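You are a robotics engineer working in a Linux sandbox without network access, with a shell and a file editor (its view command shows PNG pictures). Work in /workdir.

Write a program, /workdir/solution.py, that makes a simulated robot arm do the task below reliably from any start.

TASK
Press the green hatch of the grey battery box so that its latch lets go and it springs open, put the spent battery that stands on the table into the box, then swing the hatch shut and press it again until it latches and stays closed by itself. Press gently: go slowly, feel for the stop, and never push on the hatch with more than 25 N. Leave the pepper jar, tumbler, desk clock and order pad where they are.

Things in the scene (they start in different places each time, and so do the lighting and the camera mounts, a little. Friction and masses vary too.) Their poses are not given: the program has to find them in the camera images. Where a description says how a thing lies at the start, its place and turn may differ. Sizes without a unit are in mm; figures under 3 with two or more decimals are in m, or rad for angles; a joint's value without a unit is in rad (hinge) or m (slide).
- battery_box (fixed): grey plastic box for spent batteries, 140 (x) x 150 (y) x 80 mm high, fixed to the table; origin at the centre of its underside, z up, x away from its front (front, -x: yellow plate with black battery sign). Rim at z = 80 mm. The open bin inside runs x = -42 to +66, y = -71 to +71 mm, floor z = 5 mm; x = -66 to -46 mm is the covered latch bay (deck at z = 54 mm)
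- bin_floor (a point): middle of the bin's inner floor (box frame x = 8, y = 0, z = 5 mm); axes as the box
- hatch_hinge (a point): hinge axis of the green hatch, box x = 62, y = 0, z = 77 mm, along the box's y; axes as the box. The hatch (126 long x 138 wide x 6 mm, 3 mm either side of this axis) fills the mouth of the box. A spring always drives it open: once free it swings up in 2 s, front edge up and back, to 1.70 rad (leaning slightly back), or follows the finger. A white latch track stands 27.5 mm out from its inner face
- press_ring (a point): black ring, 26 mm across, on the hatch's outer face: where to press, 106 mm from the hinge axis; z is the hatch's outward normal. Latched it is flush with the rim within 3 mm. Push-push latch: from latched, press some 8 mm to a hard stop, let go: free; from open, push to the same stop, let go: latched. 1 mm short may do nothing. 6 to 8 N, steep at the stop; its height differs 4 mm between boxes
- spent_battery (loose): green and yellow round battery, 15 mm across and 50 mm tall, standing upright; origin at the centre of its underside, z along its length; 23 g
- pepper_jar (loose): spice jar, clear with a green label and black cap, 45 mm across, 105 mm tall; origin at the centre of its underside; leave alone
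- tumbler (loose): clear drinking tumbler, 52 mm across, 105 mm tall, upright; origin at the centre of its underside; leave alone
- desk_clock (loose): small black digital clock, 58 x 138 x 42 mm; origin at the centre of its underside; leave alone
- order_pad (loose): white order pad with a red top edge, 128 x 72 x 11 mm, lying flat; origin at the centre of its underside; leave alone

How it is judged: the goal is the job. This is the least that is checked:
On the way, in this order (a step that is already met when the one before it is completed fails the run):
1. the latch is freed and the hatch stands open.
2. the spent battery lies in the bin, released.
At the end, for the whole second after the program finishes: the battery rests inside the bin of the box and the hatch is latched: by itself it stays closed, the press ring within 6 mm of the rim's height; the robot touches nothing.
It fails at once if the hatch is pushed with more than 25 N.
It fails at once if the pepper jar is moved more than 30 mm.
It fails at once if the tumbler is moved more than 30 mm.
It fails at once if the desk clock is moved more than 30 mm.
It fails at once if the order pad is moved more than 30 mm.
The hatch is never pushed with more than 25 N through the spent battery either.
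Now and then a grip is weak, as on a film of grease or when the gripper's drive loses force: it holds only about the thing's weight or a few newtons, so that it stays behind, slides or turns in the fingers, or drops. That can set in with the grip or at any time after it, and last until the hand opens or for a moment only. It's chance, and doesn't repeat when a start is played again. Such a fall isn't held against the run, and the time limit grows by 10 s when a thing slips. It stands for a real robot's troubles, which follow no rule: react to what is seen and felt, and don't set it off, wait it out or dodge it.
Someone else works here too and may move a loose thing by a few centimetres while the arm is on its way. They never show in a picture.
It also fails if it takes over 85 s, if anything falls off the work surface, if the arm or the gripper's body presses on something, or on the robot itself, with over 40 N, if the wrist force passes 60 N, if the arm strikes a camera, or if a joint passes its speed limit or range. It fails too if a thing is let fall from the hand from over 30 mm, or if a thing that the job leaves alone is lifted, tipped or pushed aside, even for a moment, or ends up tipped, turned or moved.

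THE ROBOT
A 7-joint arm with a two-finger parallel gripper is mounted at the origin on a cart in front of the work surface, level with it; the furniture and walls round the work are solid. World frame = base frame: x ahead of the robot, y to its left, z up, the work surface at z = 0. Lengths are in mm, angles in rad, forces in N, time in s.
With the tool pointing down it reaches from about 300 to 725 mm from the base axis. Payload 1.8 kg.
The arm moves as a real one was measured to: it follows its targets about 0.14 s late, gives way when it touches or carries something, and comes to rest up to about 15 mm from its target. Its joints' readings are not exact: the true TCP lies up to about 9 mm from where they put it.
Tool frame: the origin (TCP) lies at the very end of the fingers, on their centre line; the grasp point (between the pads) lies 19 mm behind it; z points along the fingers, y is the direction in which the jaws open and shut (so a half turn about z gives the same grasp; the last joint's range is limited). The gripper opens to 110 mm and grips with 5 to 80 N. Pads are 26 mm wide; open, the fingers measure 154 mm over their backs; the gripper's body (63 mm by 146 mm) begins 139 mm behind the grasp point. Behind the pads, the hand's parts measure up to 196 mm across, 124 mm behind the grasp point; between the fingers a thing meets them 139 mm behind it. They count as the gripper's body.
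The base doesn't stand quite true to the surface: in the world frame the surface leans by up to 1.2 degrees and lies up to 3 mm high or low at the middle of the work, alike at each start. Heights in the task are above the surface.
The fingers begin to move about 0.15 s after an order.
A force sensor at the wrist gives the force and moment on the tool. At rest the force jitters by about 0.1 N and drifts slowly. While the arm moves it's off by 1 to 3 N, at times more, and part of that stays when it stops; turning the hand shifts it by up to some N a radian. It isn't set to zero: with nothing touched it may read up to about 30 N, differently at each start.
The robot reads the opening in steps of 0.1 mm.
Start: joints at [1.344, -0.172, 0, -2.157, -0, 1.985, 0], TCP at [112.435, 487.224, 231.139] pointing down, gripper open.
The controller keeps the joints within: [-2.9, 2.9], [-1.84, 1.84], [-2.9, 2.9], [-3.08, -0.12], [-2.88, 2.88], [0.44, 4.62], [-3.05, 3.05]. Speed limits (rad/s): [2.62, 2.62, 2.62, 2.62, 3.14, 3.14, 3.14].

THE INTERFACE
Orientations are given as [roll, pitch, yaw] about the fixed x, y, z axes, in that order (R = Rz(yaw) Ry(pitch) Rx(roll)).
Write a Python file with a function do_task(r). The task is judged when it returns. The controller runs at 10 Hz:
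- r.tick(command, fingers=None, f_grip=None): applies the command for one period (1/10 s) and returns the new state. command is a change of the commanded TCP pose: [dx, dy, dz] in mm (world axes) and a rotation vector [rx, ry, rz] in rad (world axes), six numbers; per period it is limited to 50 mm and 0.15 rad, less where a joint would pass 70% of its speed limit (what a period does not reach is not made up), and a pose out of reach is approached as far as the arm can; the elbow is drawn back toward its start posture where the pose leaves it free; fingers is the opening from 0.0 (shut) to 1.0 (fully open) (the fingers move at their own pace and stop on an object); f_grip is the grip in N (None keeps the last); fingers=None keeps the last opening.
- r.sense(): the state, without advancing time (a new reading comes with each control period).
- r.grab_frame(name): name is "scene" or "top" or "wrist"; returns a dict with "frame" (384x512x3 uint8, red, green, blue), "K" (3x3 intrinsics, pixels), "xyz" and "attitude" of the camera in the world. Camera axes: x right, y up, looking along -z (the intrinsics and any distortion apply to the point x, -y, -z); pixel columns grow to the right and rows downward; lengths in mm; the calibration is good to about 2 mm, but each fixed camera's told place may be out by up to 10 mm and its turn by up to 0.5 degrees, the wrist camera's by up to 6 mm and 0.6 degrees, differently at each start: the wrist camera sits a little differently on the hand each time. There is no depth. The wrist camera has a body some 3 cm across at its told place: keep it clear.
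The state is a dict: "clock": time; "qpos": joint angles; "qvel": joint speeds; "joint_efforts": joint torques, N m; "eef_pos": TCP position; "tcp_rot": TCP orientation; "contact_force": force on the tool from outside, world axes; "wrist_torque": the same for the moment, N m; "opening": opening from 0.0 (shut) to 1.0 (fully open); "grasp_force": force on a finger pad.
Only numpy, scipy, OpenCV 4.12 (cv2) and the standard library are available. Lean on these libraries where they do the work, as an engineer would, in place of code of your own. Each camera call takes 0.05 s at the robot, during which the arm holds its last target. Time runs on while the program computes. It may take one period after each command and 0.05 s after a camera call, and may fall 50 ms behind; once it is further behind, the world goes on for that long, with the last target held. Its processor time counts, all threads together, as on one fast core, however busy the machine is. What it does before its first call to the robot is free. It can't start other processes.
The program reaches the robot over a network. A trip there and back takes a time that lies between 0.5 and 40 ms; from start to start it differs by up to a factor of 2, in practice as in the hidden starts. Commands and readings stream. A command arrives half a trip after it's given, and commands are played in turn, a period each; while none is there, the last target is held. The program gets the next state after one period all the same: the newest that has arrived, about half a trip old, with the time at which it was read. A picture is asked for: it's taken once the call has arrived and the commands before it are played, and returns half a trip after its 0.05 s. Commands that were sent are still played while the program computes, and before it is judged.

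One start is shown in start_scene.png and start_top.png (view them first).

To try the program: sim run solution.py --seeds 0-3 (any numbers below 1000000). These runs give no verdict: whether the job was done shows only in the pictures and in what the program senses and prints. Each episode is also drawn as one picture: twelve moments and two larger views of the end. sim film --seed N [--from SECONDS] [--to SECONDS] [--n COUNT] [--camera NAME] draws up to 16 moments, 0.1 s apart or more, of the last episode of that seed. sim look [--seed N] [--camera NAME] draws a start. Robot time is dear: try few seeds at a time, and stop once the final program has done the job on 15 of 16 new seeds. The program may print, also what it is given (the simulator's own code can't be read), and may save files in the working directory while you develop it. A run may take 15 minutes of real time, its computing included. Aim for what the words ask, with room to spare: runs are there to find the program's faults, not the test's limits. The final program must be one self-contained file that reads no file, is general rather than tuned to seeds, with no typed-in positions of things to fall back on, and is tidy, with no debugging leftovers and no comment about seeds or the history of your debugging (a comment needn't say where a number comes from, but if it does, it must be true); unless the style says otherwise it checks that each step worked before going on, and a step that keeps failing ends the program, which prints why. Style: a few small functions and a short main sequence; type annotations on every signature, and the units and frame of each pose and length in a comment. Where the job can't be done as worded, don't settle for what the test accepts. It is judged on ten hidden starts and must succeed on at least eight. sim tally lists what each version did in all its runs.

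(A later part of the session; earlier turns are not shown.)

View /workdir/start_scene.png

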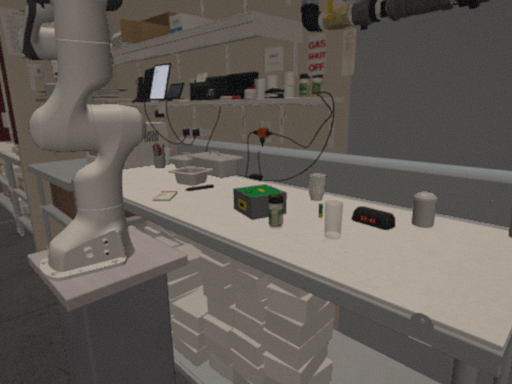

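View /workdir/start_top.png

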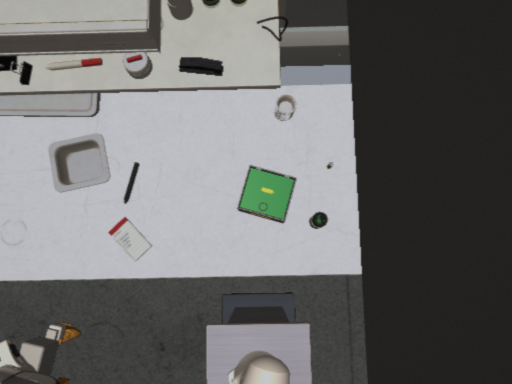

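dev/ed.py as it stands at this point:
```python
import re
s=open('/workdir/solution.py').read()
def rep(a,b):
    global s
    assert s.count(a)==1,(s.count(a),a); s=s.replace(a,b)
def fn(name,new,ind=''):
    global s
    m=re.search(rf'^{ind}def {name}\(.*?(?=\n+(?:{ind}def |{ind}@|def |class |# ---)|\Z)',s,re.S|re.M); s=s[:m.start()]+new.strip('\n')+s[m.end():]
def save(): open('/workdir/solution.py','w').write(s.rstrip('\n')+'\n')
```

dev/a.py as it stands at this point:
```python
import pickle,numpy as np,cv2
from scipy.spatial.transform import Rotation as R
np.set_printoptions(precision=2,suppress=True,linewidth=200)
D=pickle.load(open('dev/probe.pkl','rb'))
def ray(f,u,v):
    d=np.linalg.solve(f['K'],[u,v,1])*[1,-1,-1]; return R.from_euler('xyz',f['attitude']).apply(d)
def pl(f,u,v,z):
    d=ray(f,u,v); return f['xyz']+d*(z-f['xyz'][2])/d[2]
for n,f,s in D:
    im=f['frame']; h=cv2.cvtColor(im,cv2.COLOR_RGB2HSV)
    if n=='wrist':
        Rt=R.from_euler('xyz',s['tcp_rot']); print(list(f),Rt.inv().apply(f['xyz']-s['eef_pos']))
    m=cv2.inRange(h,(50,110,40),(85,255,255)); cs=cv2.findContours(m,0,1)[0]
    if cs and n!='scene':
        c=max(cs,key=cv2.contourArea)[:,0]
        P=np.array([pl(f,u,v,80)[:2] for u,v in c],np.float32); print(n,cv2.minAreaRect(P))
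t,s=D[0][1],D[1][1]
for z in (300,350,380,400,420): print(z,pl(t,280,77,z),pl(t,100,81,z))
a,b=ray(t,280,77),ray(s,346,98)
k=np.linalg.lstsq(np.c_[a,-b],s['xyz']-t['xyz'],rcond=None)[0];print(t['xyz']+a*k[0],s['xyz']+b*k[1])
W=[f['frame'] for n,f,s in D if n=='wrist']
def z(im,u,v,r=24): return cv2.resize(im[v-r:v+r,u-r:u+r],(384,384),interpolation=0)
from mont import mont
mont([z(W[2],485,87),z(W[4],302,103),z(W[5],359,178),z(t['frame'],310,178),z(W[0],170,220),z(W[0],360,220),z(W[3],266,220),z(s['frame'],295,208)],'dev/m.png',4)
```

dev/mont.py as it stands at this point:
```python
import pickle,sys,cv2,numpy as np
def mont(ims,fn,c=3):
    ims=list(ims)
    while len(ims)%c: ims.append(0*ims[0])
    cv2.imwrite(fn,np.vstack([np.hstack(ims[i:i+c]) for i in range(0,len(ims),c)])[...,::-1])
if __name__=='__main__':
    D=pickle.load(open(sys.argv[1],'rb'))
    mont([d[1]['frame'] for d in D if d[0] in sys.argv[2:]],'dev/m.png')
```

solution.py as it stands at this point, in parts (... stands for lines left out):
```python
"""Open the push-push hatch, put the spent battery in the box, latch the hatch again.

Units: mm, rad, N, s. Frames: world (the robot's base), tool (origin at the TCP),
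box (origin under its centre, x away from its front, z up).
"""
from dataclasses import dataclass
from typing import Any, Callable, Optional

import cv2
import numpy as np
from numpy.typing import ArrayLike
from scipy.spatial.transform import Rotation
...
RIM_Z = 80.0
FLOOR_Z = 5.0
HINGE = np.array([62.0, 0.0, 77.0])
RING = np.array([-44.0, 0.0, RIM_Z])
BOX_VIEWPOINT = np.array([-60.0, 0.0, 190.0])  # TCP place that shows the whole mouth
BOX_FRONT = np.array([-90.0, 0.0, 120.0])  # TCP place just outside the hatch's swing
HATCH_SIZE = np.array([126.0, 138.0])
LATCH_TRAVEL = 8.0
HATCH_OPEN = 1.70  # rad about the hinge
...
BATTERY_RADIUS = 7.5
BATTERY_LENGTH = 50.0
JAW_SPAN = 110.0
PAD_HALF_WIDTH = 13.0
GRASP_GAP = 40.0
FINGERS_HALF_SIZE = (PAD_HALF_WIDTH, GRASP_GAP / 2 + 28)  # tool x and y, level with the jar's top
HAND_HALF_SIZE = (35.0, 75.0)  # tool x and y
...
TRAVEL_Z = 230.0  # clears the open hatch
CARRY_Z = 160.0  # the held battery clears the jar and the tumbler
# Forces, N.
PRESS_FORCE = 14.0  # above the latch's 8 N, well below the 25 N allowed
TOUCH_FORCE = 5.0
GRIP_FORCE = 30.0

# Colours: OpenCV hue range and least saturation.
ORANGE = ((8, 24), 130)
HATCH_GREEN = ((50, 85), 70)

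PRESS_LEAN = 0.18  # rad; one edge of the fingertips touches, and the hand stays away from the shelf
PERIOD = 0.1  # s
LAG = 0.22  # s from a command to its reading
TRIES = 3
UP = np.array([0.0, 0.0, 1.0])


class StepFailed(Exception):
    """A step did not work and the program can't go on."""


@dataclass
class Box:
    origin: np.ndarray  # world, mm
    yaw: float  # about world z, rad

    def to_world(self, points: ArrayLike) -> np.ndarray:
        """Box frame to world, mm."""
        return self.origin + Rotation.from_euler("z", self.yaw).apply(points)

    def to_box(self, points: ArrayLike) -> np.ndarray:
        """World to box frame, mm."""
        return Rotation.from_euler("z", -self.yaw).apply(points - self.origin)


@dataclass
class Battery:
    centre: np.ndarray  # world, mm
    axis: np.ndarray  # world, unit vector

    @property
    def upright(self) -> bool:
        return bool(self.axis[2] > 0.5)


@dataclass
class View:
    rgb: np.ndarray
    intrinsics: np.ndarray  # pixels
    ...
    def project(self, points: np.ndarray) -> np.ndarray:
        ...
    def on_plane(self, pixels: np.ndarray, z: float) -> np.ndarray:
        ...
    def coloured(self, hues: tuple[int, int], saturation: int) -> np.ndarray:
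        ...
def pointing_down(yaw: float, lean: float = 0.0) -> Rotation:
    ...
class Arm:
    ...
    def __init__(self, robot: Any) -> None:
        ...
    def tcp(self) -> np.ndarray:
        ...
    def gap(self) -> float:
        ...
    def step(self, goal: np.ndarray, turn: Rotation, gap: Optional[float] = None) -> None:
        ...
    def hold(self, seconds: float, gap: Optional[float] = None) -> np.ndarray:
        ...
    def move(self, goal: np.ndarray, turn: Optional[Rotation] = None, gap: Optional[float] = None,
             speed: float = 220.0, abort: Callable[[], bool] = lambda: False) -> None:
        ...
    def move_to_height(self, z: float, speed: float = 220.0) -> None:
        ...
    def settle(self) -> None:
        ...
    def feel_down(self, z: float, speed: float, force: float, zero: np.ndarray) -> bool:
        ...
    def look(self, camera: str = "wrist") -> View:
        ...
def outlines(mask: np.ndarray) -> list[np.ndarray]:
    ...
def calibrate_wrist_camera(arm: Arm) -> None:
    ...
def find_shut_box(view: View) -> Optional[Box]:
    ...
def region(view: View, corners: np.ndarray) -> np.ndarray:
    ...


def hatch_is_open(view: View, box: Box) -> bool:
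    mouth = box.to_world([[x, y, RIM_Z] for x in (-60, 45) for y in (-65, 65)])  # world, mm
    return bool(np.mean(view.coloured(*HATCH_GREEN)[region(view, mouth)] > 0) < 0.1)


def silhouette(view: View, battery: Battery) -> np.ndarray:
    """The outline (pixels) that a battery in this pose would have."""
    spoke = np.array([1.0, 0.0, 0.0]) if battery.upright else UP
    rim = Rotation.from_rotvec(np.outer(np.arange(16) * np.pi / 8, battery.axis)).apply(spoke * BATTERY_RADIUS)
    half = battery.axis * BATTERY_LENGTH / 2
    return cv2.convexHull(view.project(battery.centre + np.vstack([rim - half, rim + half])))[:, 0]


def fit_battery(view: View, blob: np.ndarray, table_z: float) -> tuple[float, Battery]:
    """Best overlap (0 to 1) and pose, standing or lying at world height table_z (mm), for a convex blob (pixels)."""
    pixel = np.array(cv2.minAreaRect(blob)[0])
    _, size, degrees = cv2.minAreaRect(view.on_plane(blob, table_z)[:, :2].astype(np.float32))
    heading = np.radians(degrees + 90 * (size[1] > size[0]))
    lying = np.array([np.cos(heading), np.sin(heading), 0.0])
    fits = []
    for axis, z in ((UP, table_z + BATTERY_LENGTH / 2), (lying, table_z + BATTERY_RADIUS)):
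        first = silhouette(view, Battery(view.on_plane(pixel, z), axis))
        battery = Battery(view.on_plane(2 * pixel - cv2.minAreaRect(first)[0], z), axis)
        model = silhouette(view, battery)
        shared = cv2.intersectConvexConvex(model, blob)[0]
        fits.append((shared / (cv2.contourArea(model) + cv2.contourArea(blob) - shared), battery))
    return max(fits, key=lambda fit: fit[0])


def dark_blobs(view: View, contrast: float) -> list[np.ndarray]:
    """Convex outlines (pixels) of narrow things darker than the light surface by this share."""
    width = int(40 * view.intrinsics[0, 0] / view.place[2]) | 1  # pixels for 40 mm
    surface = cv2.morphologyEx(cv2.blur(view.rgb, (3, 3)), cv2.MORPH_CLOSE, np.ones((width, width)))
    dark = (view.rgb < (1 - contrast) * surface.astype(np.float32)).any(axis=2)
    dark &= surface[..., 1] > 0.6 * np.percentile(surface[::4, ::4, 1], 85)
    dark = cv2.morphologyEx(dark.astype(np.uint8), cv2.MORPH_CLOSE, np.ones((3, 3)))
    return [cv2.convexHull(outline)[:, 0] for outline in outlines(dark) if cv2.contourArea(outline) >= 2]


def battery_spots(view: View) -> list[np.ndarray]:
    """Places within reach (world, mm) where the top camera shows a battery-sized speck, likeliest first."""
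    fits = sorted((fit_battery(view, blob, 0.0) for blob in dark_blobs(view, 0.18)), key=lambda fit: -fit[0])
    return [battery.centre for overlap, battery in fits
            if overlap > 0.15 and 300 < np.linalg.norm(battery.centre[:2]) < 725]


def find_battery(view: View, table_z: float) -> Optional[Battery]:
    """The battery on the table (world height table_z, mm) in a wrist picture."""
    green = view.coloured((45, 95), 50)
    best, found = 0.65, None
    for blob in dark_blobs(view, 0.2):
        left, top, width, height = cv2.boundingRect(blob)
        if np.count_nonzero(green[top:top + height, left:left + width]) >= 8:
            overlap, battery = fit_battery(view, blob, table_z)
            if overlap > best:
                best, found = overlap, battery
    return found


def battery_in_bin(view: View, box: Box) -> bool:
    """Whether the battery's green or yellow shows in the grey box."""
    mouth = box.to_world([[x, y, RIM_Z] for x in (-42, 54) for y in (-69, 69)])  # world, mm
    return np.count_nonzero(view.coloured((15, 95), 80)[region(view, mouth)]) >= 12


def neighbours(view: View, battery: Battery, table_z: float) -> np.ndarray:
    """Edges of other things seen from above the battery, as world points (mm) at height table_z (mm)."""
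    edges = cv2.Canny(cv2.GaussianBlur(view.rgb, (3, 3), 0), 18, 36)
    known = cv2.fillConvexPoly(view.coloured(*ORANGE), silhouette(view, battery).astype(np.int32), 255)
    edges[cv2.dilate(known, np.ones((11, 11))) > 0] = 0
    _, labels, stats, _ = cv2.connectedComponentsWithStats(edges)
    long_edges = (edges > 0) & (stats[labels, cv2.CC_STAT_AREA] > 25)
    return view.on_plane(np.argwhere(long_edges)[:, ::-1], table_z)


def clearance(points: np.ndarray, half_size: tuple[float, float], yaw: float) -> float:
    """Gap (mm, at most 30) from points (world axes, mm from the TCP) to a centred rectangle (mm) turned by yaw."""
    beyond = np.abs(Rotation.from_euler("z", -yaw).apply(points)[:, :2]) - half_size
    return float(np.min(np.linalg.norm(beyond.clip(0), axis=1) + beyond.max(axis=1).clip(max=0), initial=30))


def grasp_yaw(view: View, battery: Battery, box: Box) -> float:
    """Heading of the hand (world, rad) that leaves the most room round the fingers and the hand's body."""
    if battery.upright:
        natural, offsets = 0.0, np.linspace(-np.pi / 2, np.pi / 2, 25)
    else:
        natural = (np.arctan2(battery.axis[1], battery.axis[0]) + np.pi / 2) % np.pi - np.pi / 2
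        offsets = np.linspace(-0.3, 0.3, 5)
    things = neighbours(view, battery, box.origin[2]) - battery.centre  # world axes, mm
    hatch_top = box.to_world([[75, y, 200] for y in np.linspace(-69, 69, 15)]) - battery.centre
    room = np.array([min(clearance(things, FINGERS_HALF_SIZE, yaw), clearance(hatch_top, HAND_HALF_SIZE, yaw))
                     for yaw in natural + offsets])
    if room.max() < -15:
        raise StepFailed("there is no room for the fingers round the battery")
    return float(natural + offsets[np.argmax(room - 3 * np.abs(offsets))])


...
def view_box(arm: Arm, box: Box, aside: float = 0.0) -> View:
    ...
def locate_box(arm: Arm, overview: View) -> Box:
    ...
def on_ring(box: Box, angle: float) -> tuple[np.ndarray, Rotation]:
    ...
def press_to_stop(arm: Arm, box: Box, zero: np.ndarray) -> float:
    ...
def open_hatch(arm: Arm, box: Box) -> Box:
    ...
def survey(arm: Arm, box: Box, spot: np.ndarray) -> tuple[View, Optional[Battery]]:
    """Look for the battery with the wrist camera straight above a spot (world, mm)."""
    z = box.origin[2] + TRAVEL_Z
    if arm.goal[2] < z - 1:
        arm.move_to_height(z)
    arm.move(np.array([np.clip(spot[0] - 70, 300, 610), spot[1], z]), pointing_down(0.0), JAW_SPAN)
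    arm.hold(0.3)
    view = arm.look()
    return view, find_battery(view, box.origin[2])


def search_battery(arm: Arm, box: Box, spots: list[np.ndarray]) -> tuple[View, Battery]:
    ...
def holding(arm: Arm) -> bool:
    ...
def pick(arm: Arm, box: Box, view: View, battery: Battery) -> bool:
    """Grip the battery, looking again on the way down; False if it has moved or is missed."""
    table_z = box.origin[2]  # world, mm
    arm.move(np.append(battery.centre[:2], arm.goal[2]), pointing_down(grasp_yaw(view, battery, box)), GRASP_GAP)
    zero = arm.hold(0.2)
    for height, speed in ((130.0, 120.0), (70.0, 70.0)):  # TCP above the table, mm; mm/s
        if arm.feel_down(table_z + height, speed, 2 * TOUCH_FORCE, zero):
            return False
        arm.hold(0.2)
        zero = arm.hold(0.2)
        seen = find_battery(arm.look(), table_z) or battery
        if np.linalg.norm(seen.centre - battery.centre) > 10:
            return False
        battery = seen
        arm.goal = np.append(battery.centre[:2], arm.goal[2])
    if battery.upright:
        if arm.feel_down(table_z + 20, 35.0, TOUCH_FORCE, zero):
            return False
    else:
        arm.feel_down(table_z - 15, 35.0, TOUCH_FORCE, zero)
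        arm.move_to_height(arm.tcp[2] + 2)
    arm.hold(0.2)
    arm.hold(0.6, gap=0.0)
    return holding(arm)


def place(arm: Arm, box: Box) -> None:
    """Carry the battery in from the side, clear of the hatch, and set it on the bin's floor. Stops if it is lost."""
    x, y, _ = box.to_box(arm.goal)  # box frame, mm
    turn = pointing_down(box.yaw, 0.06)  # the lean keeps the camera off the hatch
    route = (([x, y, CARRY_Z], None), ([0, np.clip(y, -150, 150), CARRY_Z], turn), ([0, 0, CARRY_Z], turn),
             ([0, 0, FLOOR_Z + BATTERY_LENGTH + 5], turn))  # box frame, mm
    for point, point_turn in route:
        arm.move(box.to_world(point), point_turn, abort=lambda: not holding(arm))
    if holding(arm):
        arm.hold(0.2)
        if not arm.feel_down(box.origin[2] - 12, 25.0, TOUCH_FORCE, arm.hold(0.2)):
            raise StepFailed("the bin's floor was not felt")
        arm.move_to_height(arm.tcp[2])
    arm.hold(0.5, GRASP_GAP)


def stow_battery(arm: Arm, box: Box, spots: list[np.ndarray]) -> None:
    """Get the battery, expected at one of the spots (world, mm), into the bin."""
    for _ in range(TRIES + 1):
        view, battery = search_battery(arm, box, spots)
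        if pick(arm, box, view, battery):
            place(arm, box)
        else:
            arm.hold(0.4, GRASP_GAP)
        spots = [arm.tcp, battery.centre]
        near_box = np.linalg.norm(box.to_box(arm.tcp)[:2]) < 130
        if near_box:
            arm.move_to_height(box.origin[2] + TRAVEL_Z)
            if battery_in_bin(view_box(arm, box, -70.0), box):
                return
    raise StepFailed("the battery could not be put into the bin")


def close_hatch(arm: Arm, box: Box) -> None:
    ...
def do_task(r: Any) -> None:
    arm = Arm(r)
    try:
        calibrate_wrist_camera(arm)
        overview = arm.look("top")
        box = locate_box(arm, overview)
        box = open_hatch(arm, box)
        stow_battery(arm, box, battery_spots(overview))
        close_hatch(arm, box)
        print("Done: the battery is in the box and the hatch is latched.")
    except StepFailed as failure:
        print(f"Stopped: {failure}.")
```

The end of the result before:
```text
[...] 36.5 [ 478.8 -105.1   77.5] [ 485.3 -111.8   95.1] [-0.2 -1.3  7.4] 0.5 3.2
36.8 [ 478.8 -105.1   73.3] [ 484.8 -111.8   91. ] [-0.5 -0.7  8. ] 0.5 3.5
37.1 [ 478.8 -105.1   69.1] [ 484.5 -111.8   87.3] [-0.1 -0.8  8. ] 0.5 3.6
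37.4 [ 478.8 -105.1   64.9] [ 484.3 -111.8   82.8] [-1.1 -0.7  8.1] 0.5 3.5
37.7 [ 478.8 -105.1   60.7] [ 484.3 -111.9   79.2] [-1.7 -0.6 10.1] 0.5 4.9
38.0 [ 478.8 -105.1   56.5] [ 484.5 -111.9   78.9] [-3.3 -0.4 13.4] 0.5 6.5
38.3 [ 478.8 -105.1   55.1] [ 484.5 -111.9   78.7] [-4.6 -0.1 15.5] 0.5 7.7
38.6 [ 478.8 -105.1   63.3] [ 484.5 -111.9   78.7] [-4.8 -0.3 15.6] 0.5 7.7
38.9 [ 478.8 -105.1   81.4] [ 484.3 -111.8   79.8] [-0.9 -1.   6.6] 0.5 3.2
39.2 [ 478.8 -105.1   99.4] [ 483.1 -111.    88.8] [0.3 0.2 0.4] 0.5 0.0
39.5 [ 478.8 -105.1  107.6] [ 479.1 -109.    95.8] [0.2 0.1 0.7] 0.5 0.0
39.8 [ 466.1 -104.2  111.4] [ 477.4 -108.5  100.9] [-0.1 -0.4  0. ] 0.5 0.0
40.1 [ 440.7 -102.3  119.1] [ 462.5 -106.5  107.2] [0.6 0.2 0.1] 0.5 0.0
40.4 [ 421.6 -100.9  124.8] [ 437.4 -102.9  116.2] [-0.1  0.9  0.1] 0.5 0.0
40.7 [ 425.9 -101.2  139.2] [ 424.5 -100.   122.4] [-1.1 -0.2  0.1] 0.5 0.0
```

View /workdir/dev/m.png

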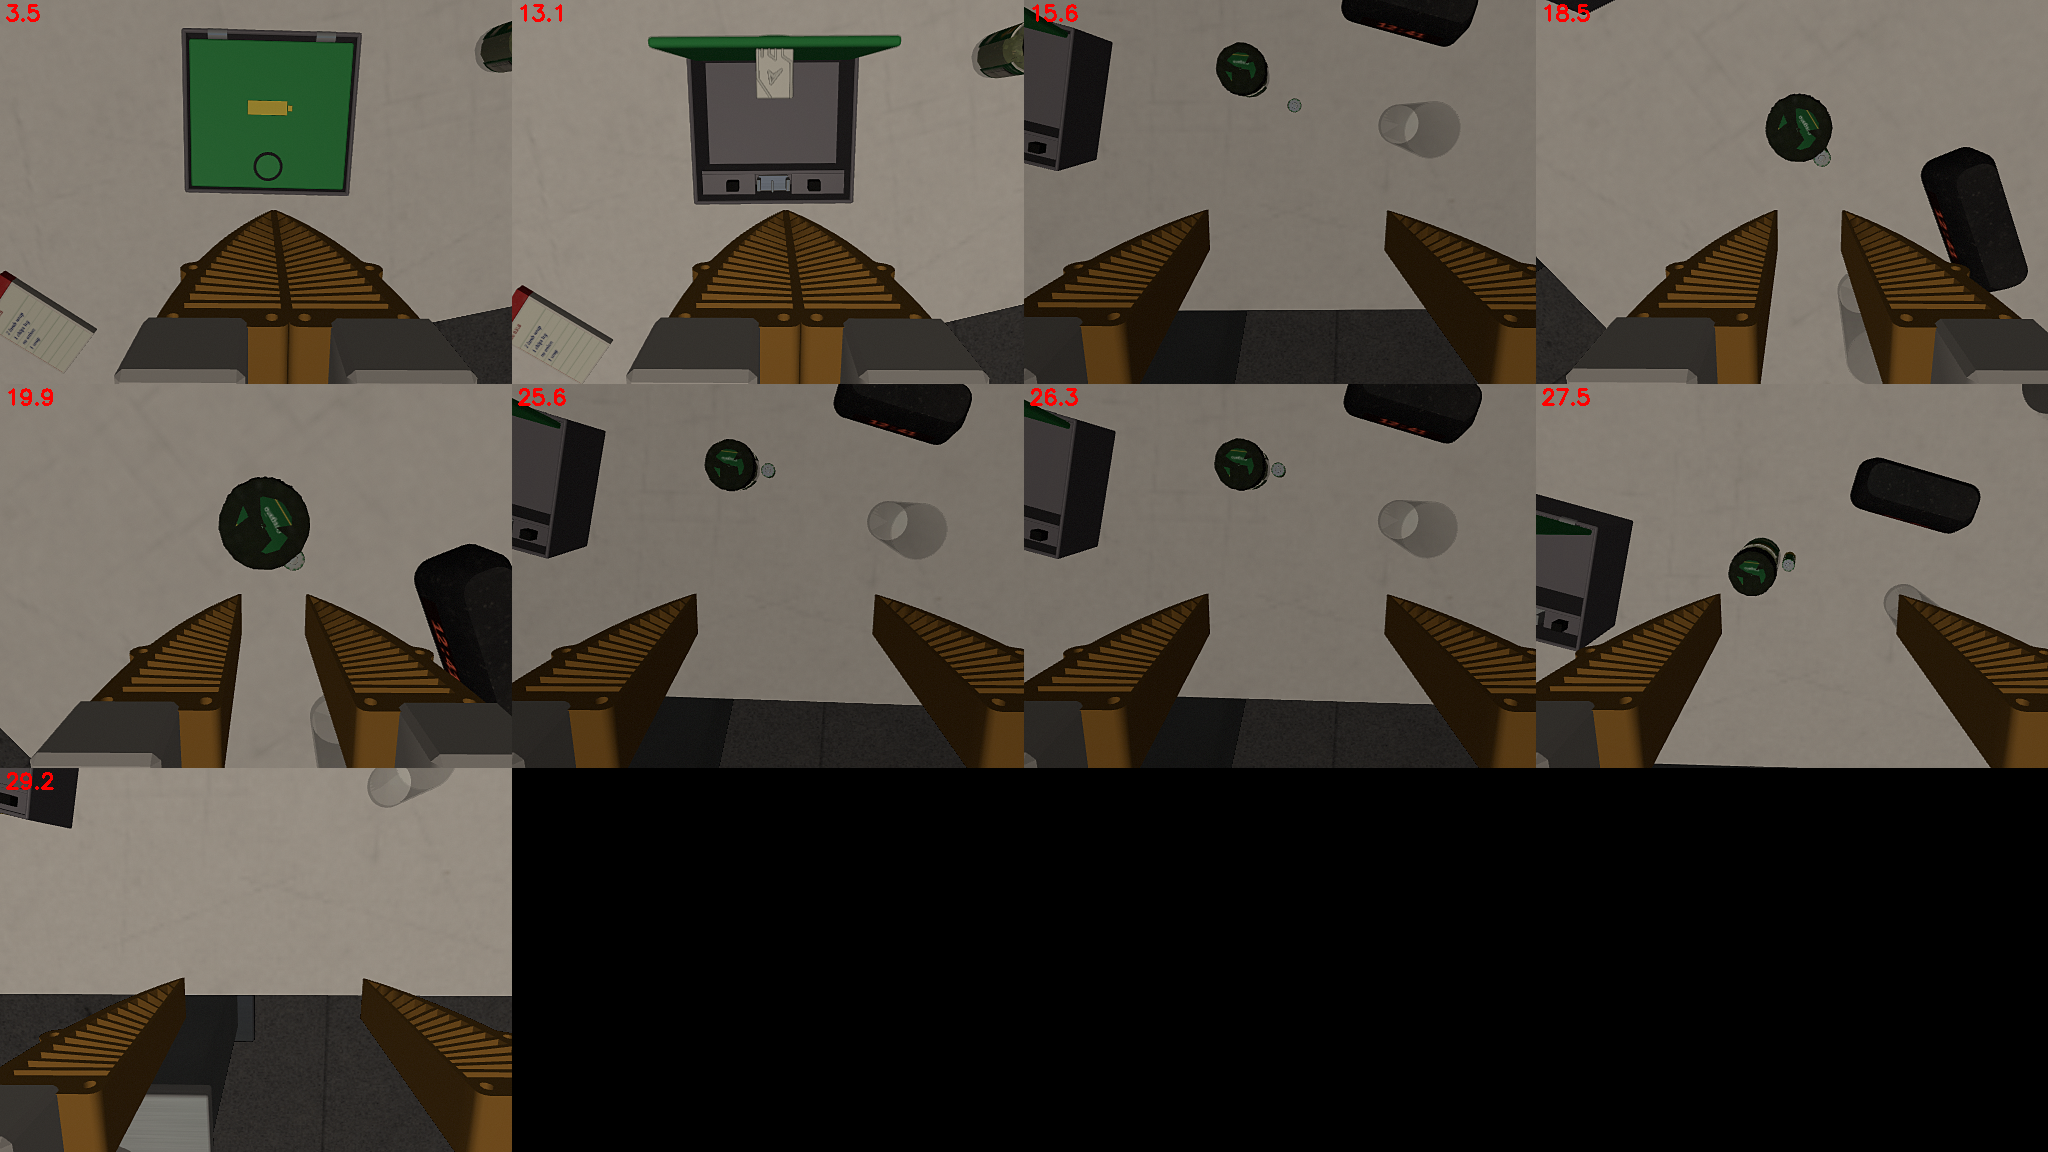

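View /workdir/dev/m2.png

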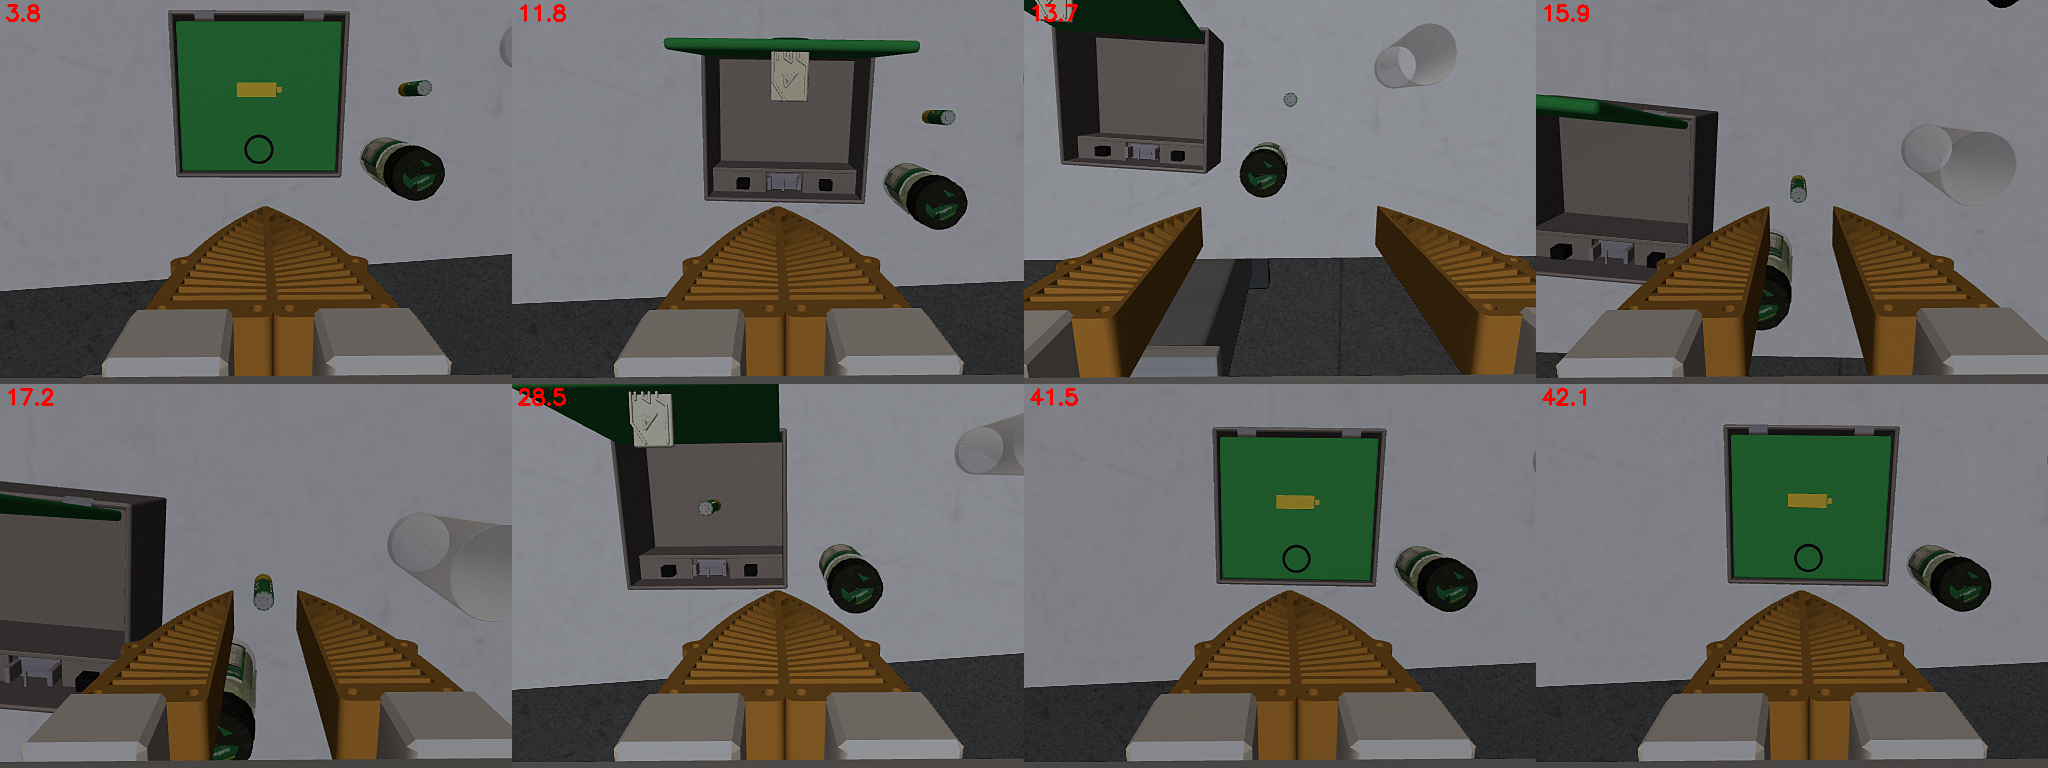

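```bash
cd /workdir/dev; python3 - <<'E'
from ed import *
import ed
rep("HATCH_GREEN = ((50, 85), 70)\n","HATCH_GREEN = ((50, 85), 70)\nCAP_RIM_GREEN = ((45, 95), 45)\nGREEN_OR_YELLOW = ((15, 95), 80)\n")
fn('find_battery','''
def find_standing_battery(view: View, table_z: float) -> Optional[Battery]:
    """Match the battery's top, a light disc in a green rim, over a table at world height table_z (mm)."""
    top_z = table_z + BATTERY_LENGTH  # world, mm
    radius = BATTERY_RADIUS * view.intrinsics[0, 0] / (view.place[2] - top_z)  # pixels
    distance = np.hypot(*np.mgrid[-16:17, -16:17])
    rim, disc = np.abs(distance - radius + 0.4) < 0.6, distance < radius - 2
    green = view.coloured(*CAP_RIM_GREEN)
    red = view.rgb[..., 0]
    light = (red > 0.6 * np.percentile(red, 75)) & (view.coloured((0, 180), 60) == 0)
    on_rim = cv2.filter2D(cv2.dilate(green, np.ones((3, 3))), cv2.CV_32F, rim / rim.sum() / 255)
    in_disc = cv2.filter2D(light.astype(np.float32), -1, disc / disc.sum())
    score = on_rim - 2 * (1 - in_disc)
    _, best, _, peak = cv2.minMaxLoc(score)
    if best < 0.55:
        return None
    plateau = np.argwhere(score > best - 0.15)[:, ::-1]
    pixel = plateau[np.linalg.norm(plateau - peak, axis=1) < 3].mean(axis=0)
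    return Battery(view.on_plane(pixel, top_z) - UP * BATTERY_LENGTH / 2, UP)


def find_lying_battery(view: View, table_z: float) -> Optional[Battery]:
    """Find a green and yellow bar of the battery's size on a table at world height table_z (mm)."""
    z = table_z + BATTERY_RADIUS  # world, mm
    mask = cv2.morphologyEx(view.coloured(*GREEN_OR_YELLOW), cv2.MORPH_CLOSE, np.ones((3, 3)))
    green = view.coloured(*HATCH_GREEN) > 0
    for outline in outlines(mask):
        if len(outline) < 40:
            continue
        points = view.on_plane(outline, z)  # world, mm
        centre, size, degrees = cv2.minAreaRect(points[:, :2].astype(np.float32))
        if (abs(max(size) - BATTERY_LENGTH) < 8 and abs(min(size) - 2 * BATTERY_RADIUS) < 5
                and 0.25 < green[region(view, points)].mean() < 0.85):
            heading = np.radians(degrees + 90 * (size[1] > size[0]))
            return Battery(np.append(centre, z), np.array([np.cos(heading), np.sin(heading), 0.0]))
    return None


def find_battery(view: View, table_z: float) -> Optional[Battery]:
    """The battery in a wrist picture, on a table at world height table_z (mm)."""
    return find_standing_battery(view, table_z) or find_lying_battery(view, table_z)
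''')
fn('fit_battery','@@');fn('dark_blobs','@@');fn('silhouette','@@')
ed.s=ed.s.replace('@@\n\n\n','')
fn('battery_spots','''
def battery_spots(view: View) -> list[np.ndarray]:
    """Places within reach (world, mm) where the top camera shows a lone dark speck on the table, clearest first."""
    grey = cv2.GaussianBlur(view.rgb[..., 0].astype(np.float32), (0, 0), 0.8)
    ring = np.abs(np.hypot(*np.mgrid[-8:9, -8:9]) - 7) < 0.6
    contrast = (cv2.erode(grey, ring.astype(np.uint8)) - grey) / np.percentile(grey, 85)
    peaks = np.argwhere((contrast > 0.08) & (contrast == cv2.dilate(contrast, np.ones((9, 9)))))
    peaks = sorted(peaks, key=lambda peak: -contrast[tuple(peak)])
    spots = [view.on_plane(peak[::-1], BATTERY_LENGTH / 3) for peak in peaks]
    return [spot for spot in spots if 300 < np.linalg.norm(spot[:2]) < 750]
''')
fn('battery_in_bin','''
def battery_in_bin(view: View, box: Box) -> bool:
    """Whether the battery's green or yellow shows in the grey box."""
    mouth = box.to_world([[x, y, RIM_Z] for x in (-38, 50) for y in (-71, 71)])  # world, mm
    return np.count_nonzero(view.coloured(*GREEN_OR_YELLOW)[region(view, mouth)]) >= 15
''')
fn('neighbours','''
def neighbours(view: View, battery: Battery, table_z: float) -> np.ndarray:
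    """Edges of other things seen from above the battery, as world points (mm) at height table_z (mm)."""
    edges = cv2.Canny(cv2.GaussianBlur(view.rgb, (3, 3), 0), 18, 36)
    edges[cv2.dilate(cv2.erode(view.coloured(*ORANGE), np.ones((3, 3))), np.ones((13, 13))) > 0] = 0
    ends = view.project(battery.centre + np.outer([-0.5, 0.5], battery.axis * BATTERY_LENGTH)).round().astype(int)
    width = 2 * (BATTERY_RADIUS + 3.5) * view.intrinsics[0, 0] / (view.place[2] - battery.centre[2])  # pixels
    cv2.line(edges, ends[0], ends[1], 0, round(width))
    _, labels, stats, _ = cv2.connectedComponentsWithStats(edges)
    long_edges = (edges > 0) & (stats[labels, cv2.CC_STAT_AREA] > 25)
    return view.on_plane(np.argwhere(long_edges)[:, ::-1], table_z)
''')
fn('grasp_yaw','''
def plan_grasp(view: View, battery: Battery, box: Box) -> Grasp:
    """The grasp that leaves the most room round the fingers and the hand's body."""
    if battery.upright:
        natural, twists = 0.0, np.linspace(-np.pi / 2, np.pi / 2, 25)
    else:
        natural = (np.arctan2(battery.axis[1], battery.axis[0]) + np.pi / 2) % np.pi - np.pi / 2
        twists = np.linspace(-0.3, 0.3, 5)
    things = neighbours(view, battery, box.origin[2]) - battery.centre  # world axes, mm
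    things = things[np.linalg.norm(things[:, :2], axis=1) < 90]
    hatch_top = box.to_world([[75, y, 200] for y in np.linspace(-69, 69, 15)]) - battery.centre  # world axes, mm
    options = []
    for twist, slide in itertools.product(twists, (0.0, -4.0, 4.0, -7.0, 7.0)):  # rad; mm along tool x
        yaw = natural + twist
        ahead = np.array([np.cos(yaw), np.sin(yaw), 0.0])
        room = min(clearance(things - slide * ahead, FINGERS_HALF_SIZE, yaw),
                   clearance(hatch_top - slide * ahead, HAND_HALF_SIZE, yaw))
        merit = min(room, 15) + 0.3 * room - abs(twist) - 0.5 * abs(slide)
        hidden = clearance(things - 25 * ahead, (20, 10), yaw) < 0
        options.append((merit, room, Grasp(yaw, slide * ahead, hidden)))
    _, room, grasp = max(options, key=lambda option: option[0])
    if room < -8:  # FINGERS_HALF_SIZE is generous: the fingers taper
        raise StepFailed("there is no room for the fingers round the battery")
    return grasp
''')
rep("from dataclasses","import itertools\nfrom dataclasses")
rep("@dataclass\nclass View:","""@dataclass
class Grasp:
    yaw: float  # heading of tool x: world, rad
    offset: np.ndarray  # TCP beside the battery's centre, away from a close neighbour: world, mm
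    hidden: bool  # a neighbour may block the wrist camera's view on the way down


@dataclass
class View:""")
fn('pick','''
def pick(arm: Arm, battery: Battery, grasp: Grasp, table_z: float) -> bool:
    """Grip the battery on a table at world height table_z (mm); False if it has moved or is missed."""
    arm.move(np.append((battery.centre + 2 * grasp.offset)[:2], arm.goal[2]), pointing_down(grasp.yaw), GRASP_GAP)
    zero = arm.hold(0.2)
    for height, speed, berth in ((130.0, 120.0, 2), (70.0, 60.0, 1)):  # TCP above the table, mm; mm/s; offsets
        if arm.feel_down(table_z + height, speed, 2 * TOUCH_FORCE, zero):
            return False
        arm.hold(0.2)
        zero = arm.hold(0.2)
        seen = find_battery(arm.look(), table_z) or (battery if grasp.hidden else None)
        if seen is None or np.linalg.norm(seen.centre - battery.centre) > 10:
            return False
        battery = seen
        arm.step(np.append((battery.centre + berth * grasp.offset)[:2], arm.goal[2]), arm.turn)
    if battery.upright:
        if arm.feel_down(table_z + 20, 35.0, TOUCH_FORCE, zero):
            return False
    else:
        arm.feel_down(table_z - 15, 35.0, TOUCH_FORCE, zero)
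        arm.move_to_height(arm.tcp[2] + 3)
    arm.hold(0.2)
    arm.hold(0.6, gap=0.0)
    return holding(arm)
''')
rep("def place(arm: Arm, box: Box)","def place(arm: Arm, box: Box, grasp: Grasp)")
rep("box.to_box(arm.goal)  # box frame, mm","box.to_box(arm.goal + 3 * grasp.offset)  # box frame, mm")
rep("""        if pick(arm, box, view, battery):
            place(arm, box)
""","""        grasp = plan_grasp(view, battery, box)
        if pick(arm, battery, grasp, box.origin[2]):
            place(arm, box, grasp)
""")
rep("arm.move_to_height(arm.tcp[2])","arm.move_to_height(arm.tcp[2] + 2)")
save()
E
sed -i 's/grasp_yaw/plan_grasp/' wrap.py
cat > off.py <<'E'
import sys,pickle,time; sys.path.insert(0,'..')
src=open('../solution.py').read().replace("    if best < 0.55","    print('   cap %.2f'%best,peak,end=' ')\n    if best < 0.55").replace("    if room < -8","    print('room %.1f'%room,end=' ')\n    if room < -8")
exec(src); from mont import mont
np.set_printoptions(precision=1,suppress=True,linewidth=200)
def V(f): return View(f['frame'],f['K'],f['xyz'],Rotation.from_euler('xyz',f['attitude'])*Rotation.from_euler('x',np.pi))
ims=[]
for s in sys.argv[1:]:
    L=pickle.load(open(f's{s}.pkl','rb')); print('seed',s)
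    for n,f,t in L['frames']:
        v=V(f)
        if n=='top': print(battery_spots(v)); box=find_shut_box(v); box.origin[2]=0; continue
        ev=[e[0] for e in L['ev'] if e[1]==t]
        t0=time.process_time(); b=find_battery(v,0); print('%.1f'%t,ev[:1],b and (b.centre,b.axis),end=' ')
        if 'battery_in_bin' in ev: print('px',np.count_nonzero(v.coloured(*GREEN_OR_YELLOW)[region(v,box.to_world([[x,y,80] for x in(-38,35) for y in(-71,71)]))]),end='')
        if b and v.place[2]>430:
            print(plan_grasp(v,b,box),'%.3f'%(time.process_time()-t0),end='')
            im=v.rgb.copy(); p=v.project(neighbours(v,b,0)).round().astype(int); im[p[:,1],p[:,0]]=(255,0,0); ims.append(im)
        print()
mont(ims,'m.png')
E
python3 off.py 1 18 25 27
cat > top.py <<'E'
import sys,pickle; sys.path.insert(0,'..')
from solution import *
f=pickle.load(open('s1.pkl','rb'))['frames'][1][1]
for i in ['../start_top.png']+[f'../pics/look_{i}.png' for i in [1,3,5,7,9,11]+list(range(14,38))]:
    v=View(cv2.imread(i)[...,::-1].copy(),f['K'],f['xyz'],Rotation.from_euler('xyz',f['attitude'])*Rotation.from_euler('x',np.pi))
    b=find_shut_box(v); print(i[-7:],b and (b.origin.round().tolist(),round(float(b.yaw),2)),[s[:2].round().tolist() for s in battery_spots(v)])
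E
python3 top.py
```

View /workdir/dev/m.png

```text
seed 1
   cap 0.00 (0, 0) 0.0 ['calibrate_wrist_camera'] None 
[array([ 540.9, -175.1,   16.7]), array([-19.5, 746.2,  16.7])]
   cap 0.14 (2, 181) 3.1 ['find_shut_box'] None 
   cap 0.46 (253, 54) 12.8 ['hatch_is_open'] None 
   cap 0.91 (283, 91) 15.3 ['find_battery'] (array([ 553.7, -185.7,   25. ]), array([0., 0., 1.])) room 30.0 Grasp(yaw=np.float64(0.0), offset=array([0., 0., 0.]), hidden=False) 0.044
   cap 0.80 (261, 198) 17.3 ['find_battery'] (array([ 551.7, -186.9,   25. ]), array([0., 0., 1.])) 
   cap 0.63 (266, 219) 19.1 ['find_battery'] (array([ 551.5, -187.1,   25. ]), array([0., 0., 1.])) 
   cap 0.86 (260, 127) 35.4 ['battery_in_bin'] (array([541.2, 132. ,  25. ]), array([0., 0., 1.])) px 17
   cap 0.05 (206, 24) 51.4 [] None 
   cap 0.14 (311, 23) 52.2 ['find_shut_box'] None 
seed 18
   cap 0.00 (54, 0) 0.0 ['calibrate_wrist_camera'] None 
[array([ 569.4, -241.2,   16.7])]
   cap 0.23 (486, 74) 3.5 ['find_shut_box'] None 
   cap 0.52 (275, 54) 13.1 ['hatch_is_open'] None 
   cap 0.83 (270, 106) 15.6 ['find_battery'] (array([ 571.7, -254.6,   25. ]), array([0., 0., 1.])) room 23.7 Grasp(yaw=np.float64(0.9162978572970228), offset=array([0., 0., 0.]), hidden=True) 0.044
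   cap 0.49 (286, 158) 18.5 ['find_battery'] None 
   cap 0.19 (285, 193) 19.9 ['find_battery'] None 
   cap 0.94 (256, 86) 25.6 ['find_battery'] (array([ 602.4, -238.2,   25. ]), array([0., 0., 1.])) room 7.0 Grasp(yaw=np.float64(1.4398966328953215), offset=array([-0.9, -6.9, -0. ]), hidden=True) 0.044
   cap 0.88 (253, 85) 26.3 ['find_battery'] (array([ 602.6, -238.2,   25. ]), array([0., 0., 1.])) room 7.2 Grasp(yaw=np.float64(1.4398966328953215), offset=array([-0.9, -6.9, -0. ]), hidden=True) 0.045
   cap 0.83 (252, 180) 27.5 ['find_battery'] (array([ 600.9, -236.8,   25. ]), array([0., 0., 1.])) room 6.1 Grasp(yaw=np.float64(-1.5707963267948966), offset=array([ 0., -7.,  0.]), hidden=False) 0.044
   cap 0.00 (83, 0) 29.2 ['find_battery'] None 
seed 25
   cap 0.00 (314, 0) 0.0 ['calibrate_wrist_camera'] None 
[array([ 489.2, -266.8,   16.7])]
   cap 0.92 (424, 87) 3.8 ['find_shut_box'] (array([ 504.1, -262.6,   25. ]), array([0., 0., 1.])) 
   cap 0.88 (436, 117) 11.8 ['hatch_is_open'] (array([ 504.1, -262.8,   25. ]), array([0., 0., 1.])) 
   cap 0.86 (265, 99) 13.7 ['find_battery'] (array([ 503.8, -262.5,   25. ]), array([0., 0., 1.])) room 30.0 Grasp(yaw=np.float64(0.13089969389957457), offset=array([0., 0., 0.]), hidden=False) 0.048
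   cap 0.82 (262, 194) 15.9 ['find_battery'] (array([ 501.7, -262.9,   25. ]), array([0., 0., 1.])) 
   cap 0.62 (263, 215) 17.2 ['find_battery'] (array([ 501.3, -263.2,   25. ]), array([0., 0., 1.])) 
   cap 0.88 (194, 124) 28.5 ['battery_in_bin'] (array([ 508.4, -102.1,   25. ]), array([0., 0., 1.])) px 102
   cap 0.29 (377, 162) 41.5 [] None 
   cap 0.29 (379, 160) 42.1 ['find_shut_box'] None 
seed 27
   cap 0.00 (0, 0) 0.0 ['calibrate_wrist_camera'] None 
[array([ 489.1, -281.9,   16.7])]
   cap 0.08 (211, 32) 3.1 ['find_shut_box'] None 
   cap 0.42 (279, 54) 11.7 ['hatch_is_open'] None 
   cap 0.83 (253, 127) 14.6 ['find_battery'] (array([ 463.4, -269.8,   25. ]), array([0., 0., 1.])) room 30.0 Grasp(yaw=np.float64(-0.9162978572970231), offset=array([ 0., -0.,  0.]), hidden=False) 0.042
   cap 0.70 (270, 194) 17.5 ['find_battery'] (array([ 458.7, -268.2,   25. ]), array([0., 0., 1.])) 
   cap 0.61 (273, 211) 18.8 ['find_battery'] (array([ 458.7, -267.7,   25. ]), array([0., 0., 1.])) 
   cap 0.85 (193, 117) 30.9 ['battery_in_bin'] (array([512.4,  87. ,  25. ]), array([0., 0., 1.])) px 99
   cap 0.04 (310, 44) 43.6 [] None 
   cap 0.13 (313, 42) 44.2 ['find_shut_box'] None 
top.png ([524.0, -33.0, -14.0], -0.29) [[610.0, -234.0], [-26.0, 597.0]]
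k_1.png ([528.0, 134.0, 8.0], 0.27) [[541.0, -175.0], [-19.0, 746.0]]
k_3.png ([489.0, 74.0, -24.0], -0.23) [[678.0, -136.0], [-26.0, 579.0]]
k_5.png ([524.0, -33.0, -14.0], 0.05) [[626.0, -229.0]]
k_7.png ([491.0, 36.0, 4.0], -0.24) [[557.0, -176.0]]
k_9.png ([466.0, 71.0, -24.0], -0.13) [[515.0, -193.0], [522.0, 0.0], [-26.0, 585.0]]
_11.png ([458.0, 165.0, -28.0], -0.12) [[567.0, -141.0]]
_14.png ([467.0, 26.0, -42.0], -0.2) [[403.0, -214.0]]
_15.png ([380.0, 187.0, 12.0], -0.32) [[436.0, -265.0], [468.0, -401.0]]
_16.png ([506.0, 169.0, -17.0], -0.24) [[397.0, -232.0], [555.0, 93.0]]
_17.png ([487.0, 55.0, -8.0], -0.14) [[508.0, -271.0]]
_18.png ([415.0, 142.0, 2.0], 0.22) [[537.0, -222.0]]
_19.png ([447.0, 80.0, -4.0], -0.29) [[391.0, -195.0]]
_20.png ([537.0, 107.0, -28.0], -0.11) [[527.0, -62.0]]
_21.png ([526.0, -30.0, 9.0], -0.08) [[416.0, -180.0], [-23.0, 729.0]]
_22.png ([571.0, 35.0, -36.0], -0.26) [[539.0, -253.0]]
_23.png ([474.0, 268.0, -46.0], -0.26) [[513.0, -146.0], [-26.0, 594.0]]
_24.png ([542.0, 21.0, -10.0], 0.02) [[614.0, -137.0]]
_25.png ([421.0, 165.0, -35.0], -0.29) [[594.0, -208.0]]
_26.png ([519.0, 82.0, -26.0], 0.06) [[492.0, -127.0], [-17.0, 729.0]]
_27.png ([575.0, 125.0, -22.0], -0.28) [[403.0, -235.0], [510.0, -340.0]]
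_28.png ([564.0, 63.0, -5.0], -0.02) [[576.0, -161.0], [-26.0, 594.0], [494.0, 13.0], [496.0, 113.0], [635.0, 127.0]]
_29.png ([484.0, -96.0, -38.0], -0.11) [[471.0, -241.0]]
_30.png ([553.0, 94.0, -32.0], 0.11) [[492.0, -105.0], [-25.0, 614.0]]
_31.png ([499.0, 107.0, -31.0], -0.15) [[461.0, -250.0]]
_32.png ([616.0, 195.0, -4.0], -0.28) [[418.0, -233.0]]
_33.png ([554.0, 179.0, -22.0], -0.16) [[421.0, -87.0], [-23.0, 729.0]]
_34.png ([571.0, 167.0, -43.0], 0.02) [[568.0, -245.0]]
_35.png ([579.0, 55.0, -23.0], -0.05) [[376.0, -191.0], [511.0, 106.0]]
_36.png ([449.0, 70.0, -8.0], -0.12) [[627.0, -140.0], [-17.0, 746.0]]
_37.png ([547.0, 155.0, -17.0], -0.16) [[420.0, -143.0]]
```

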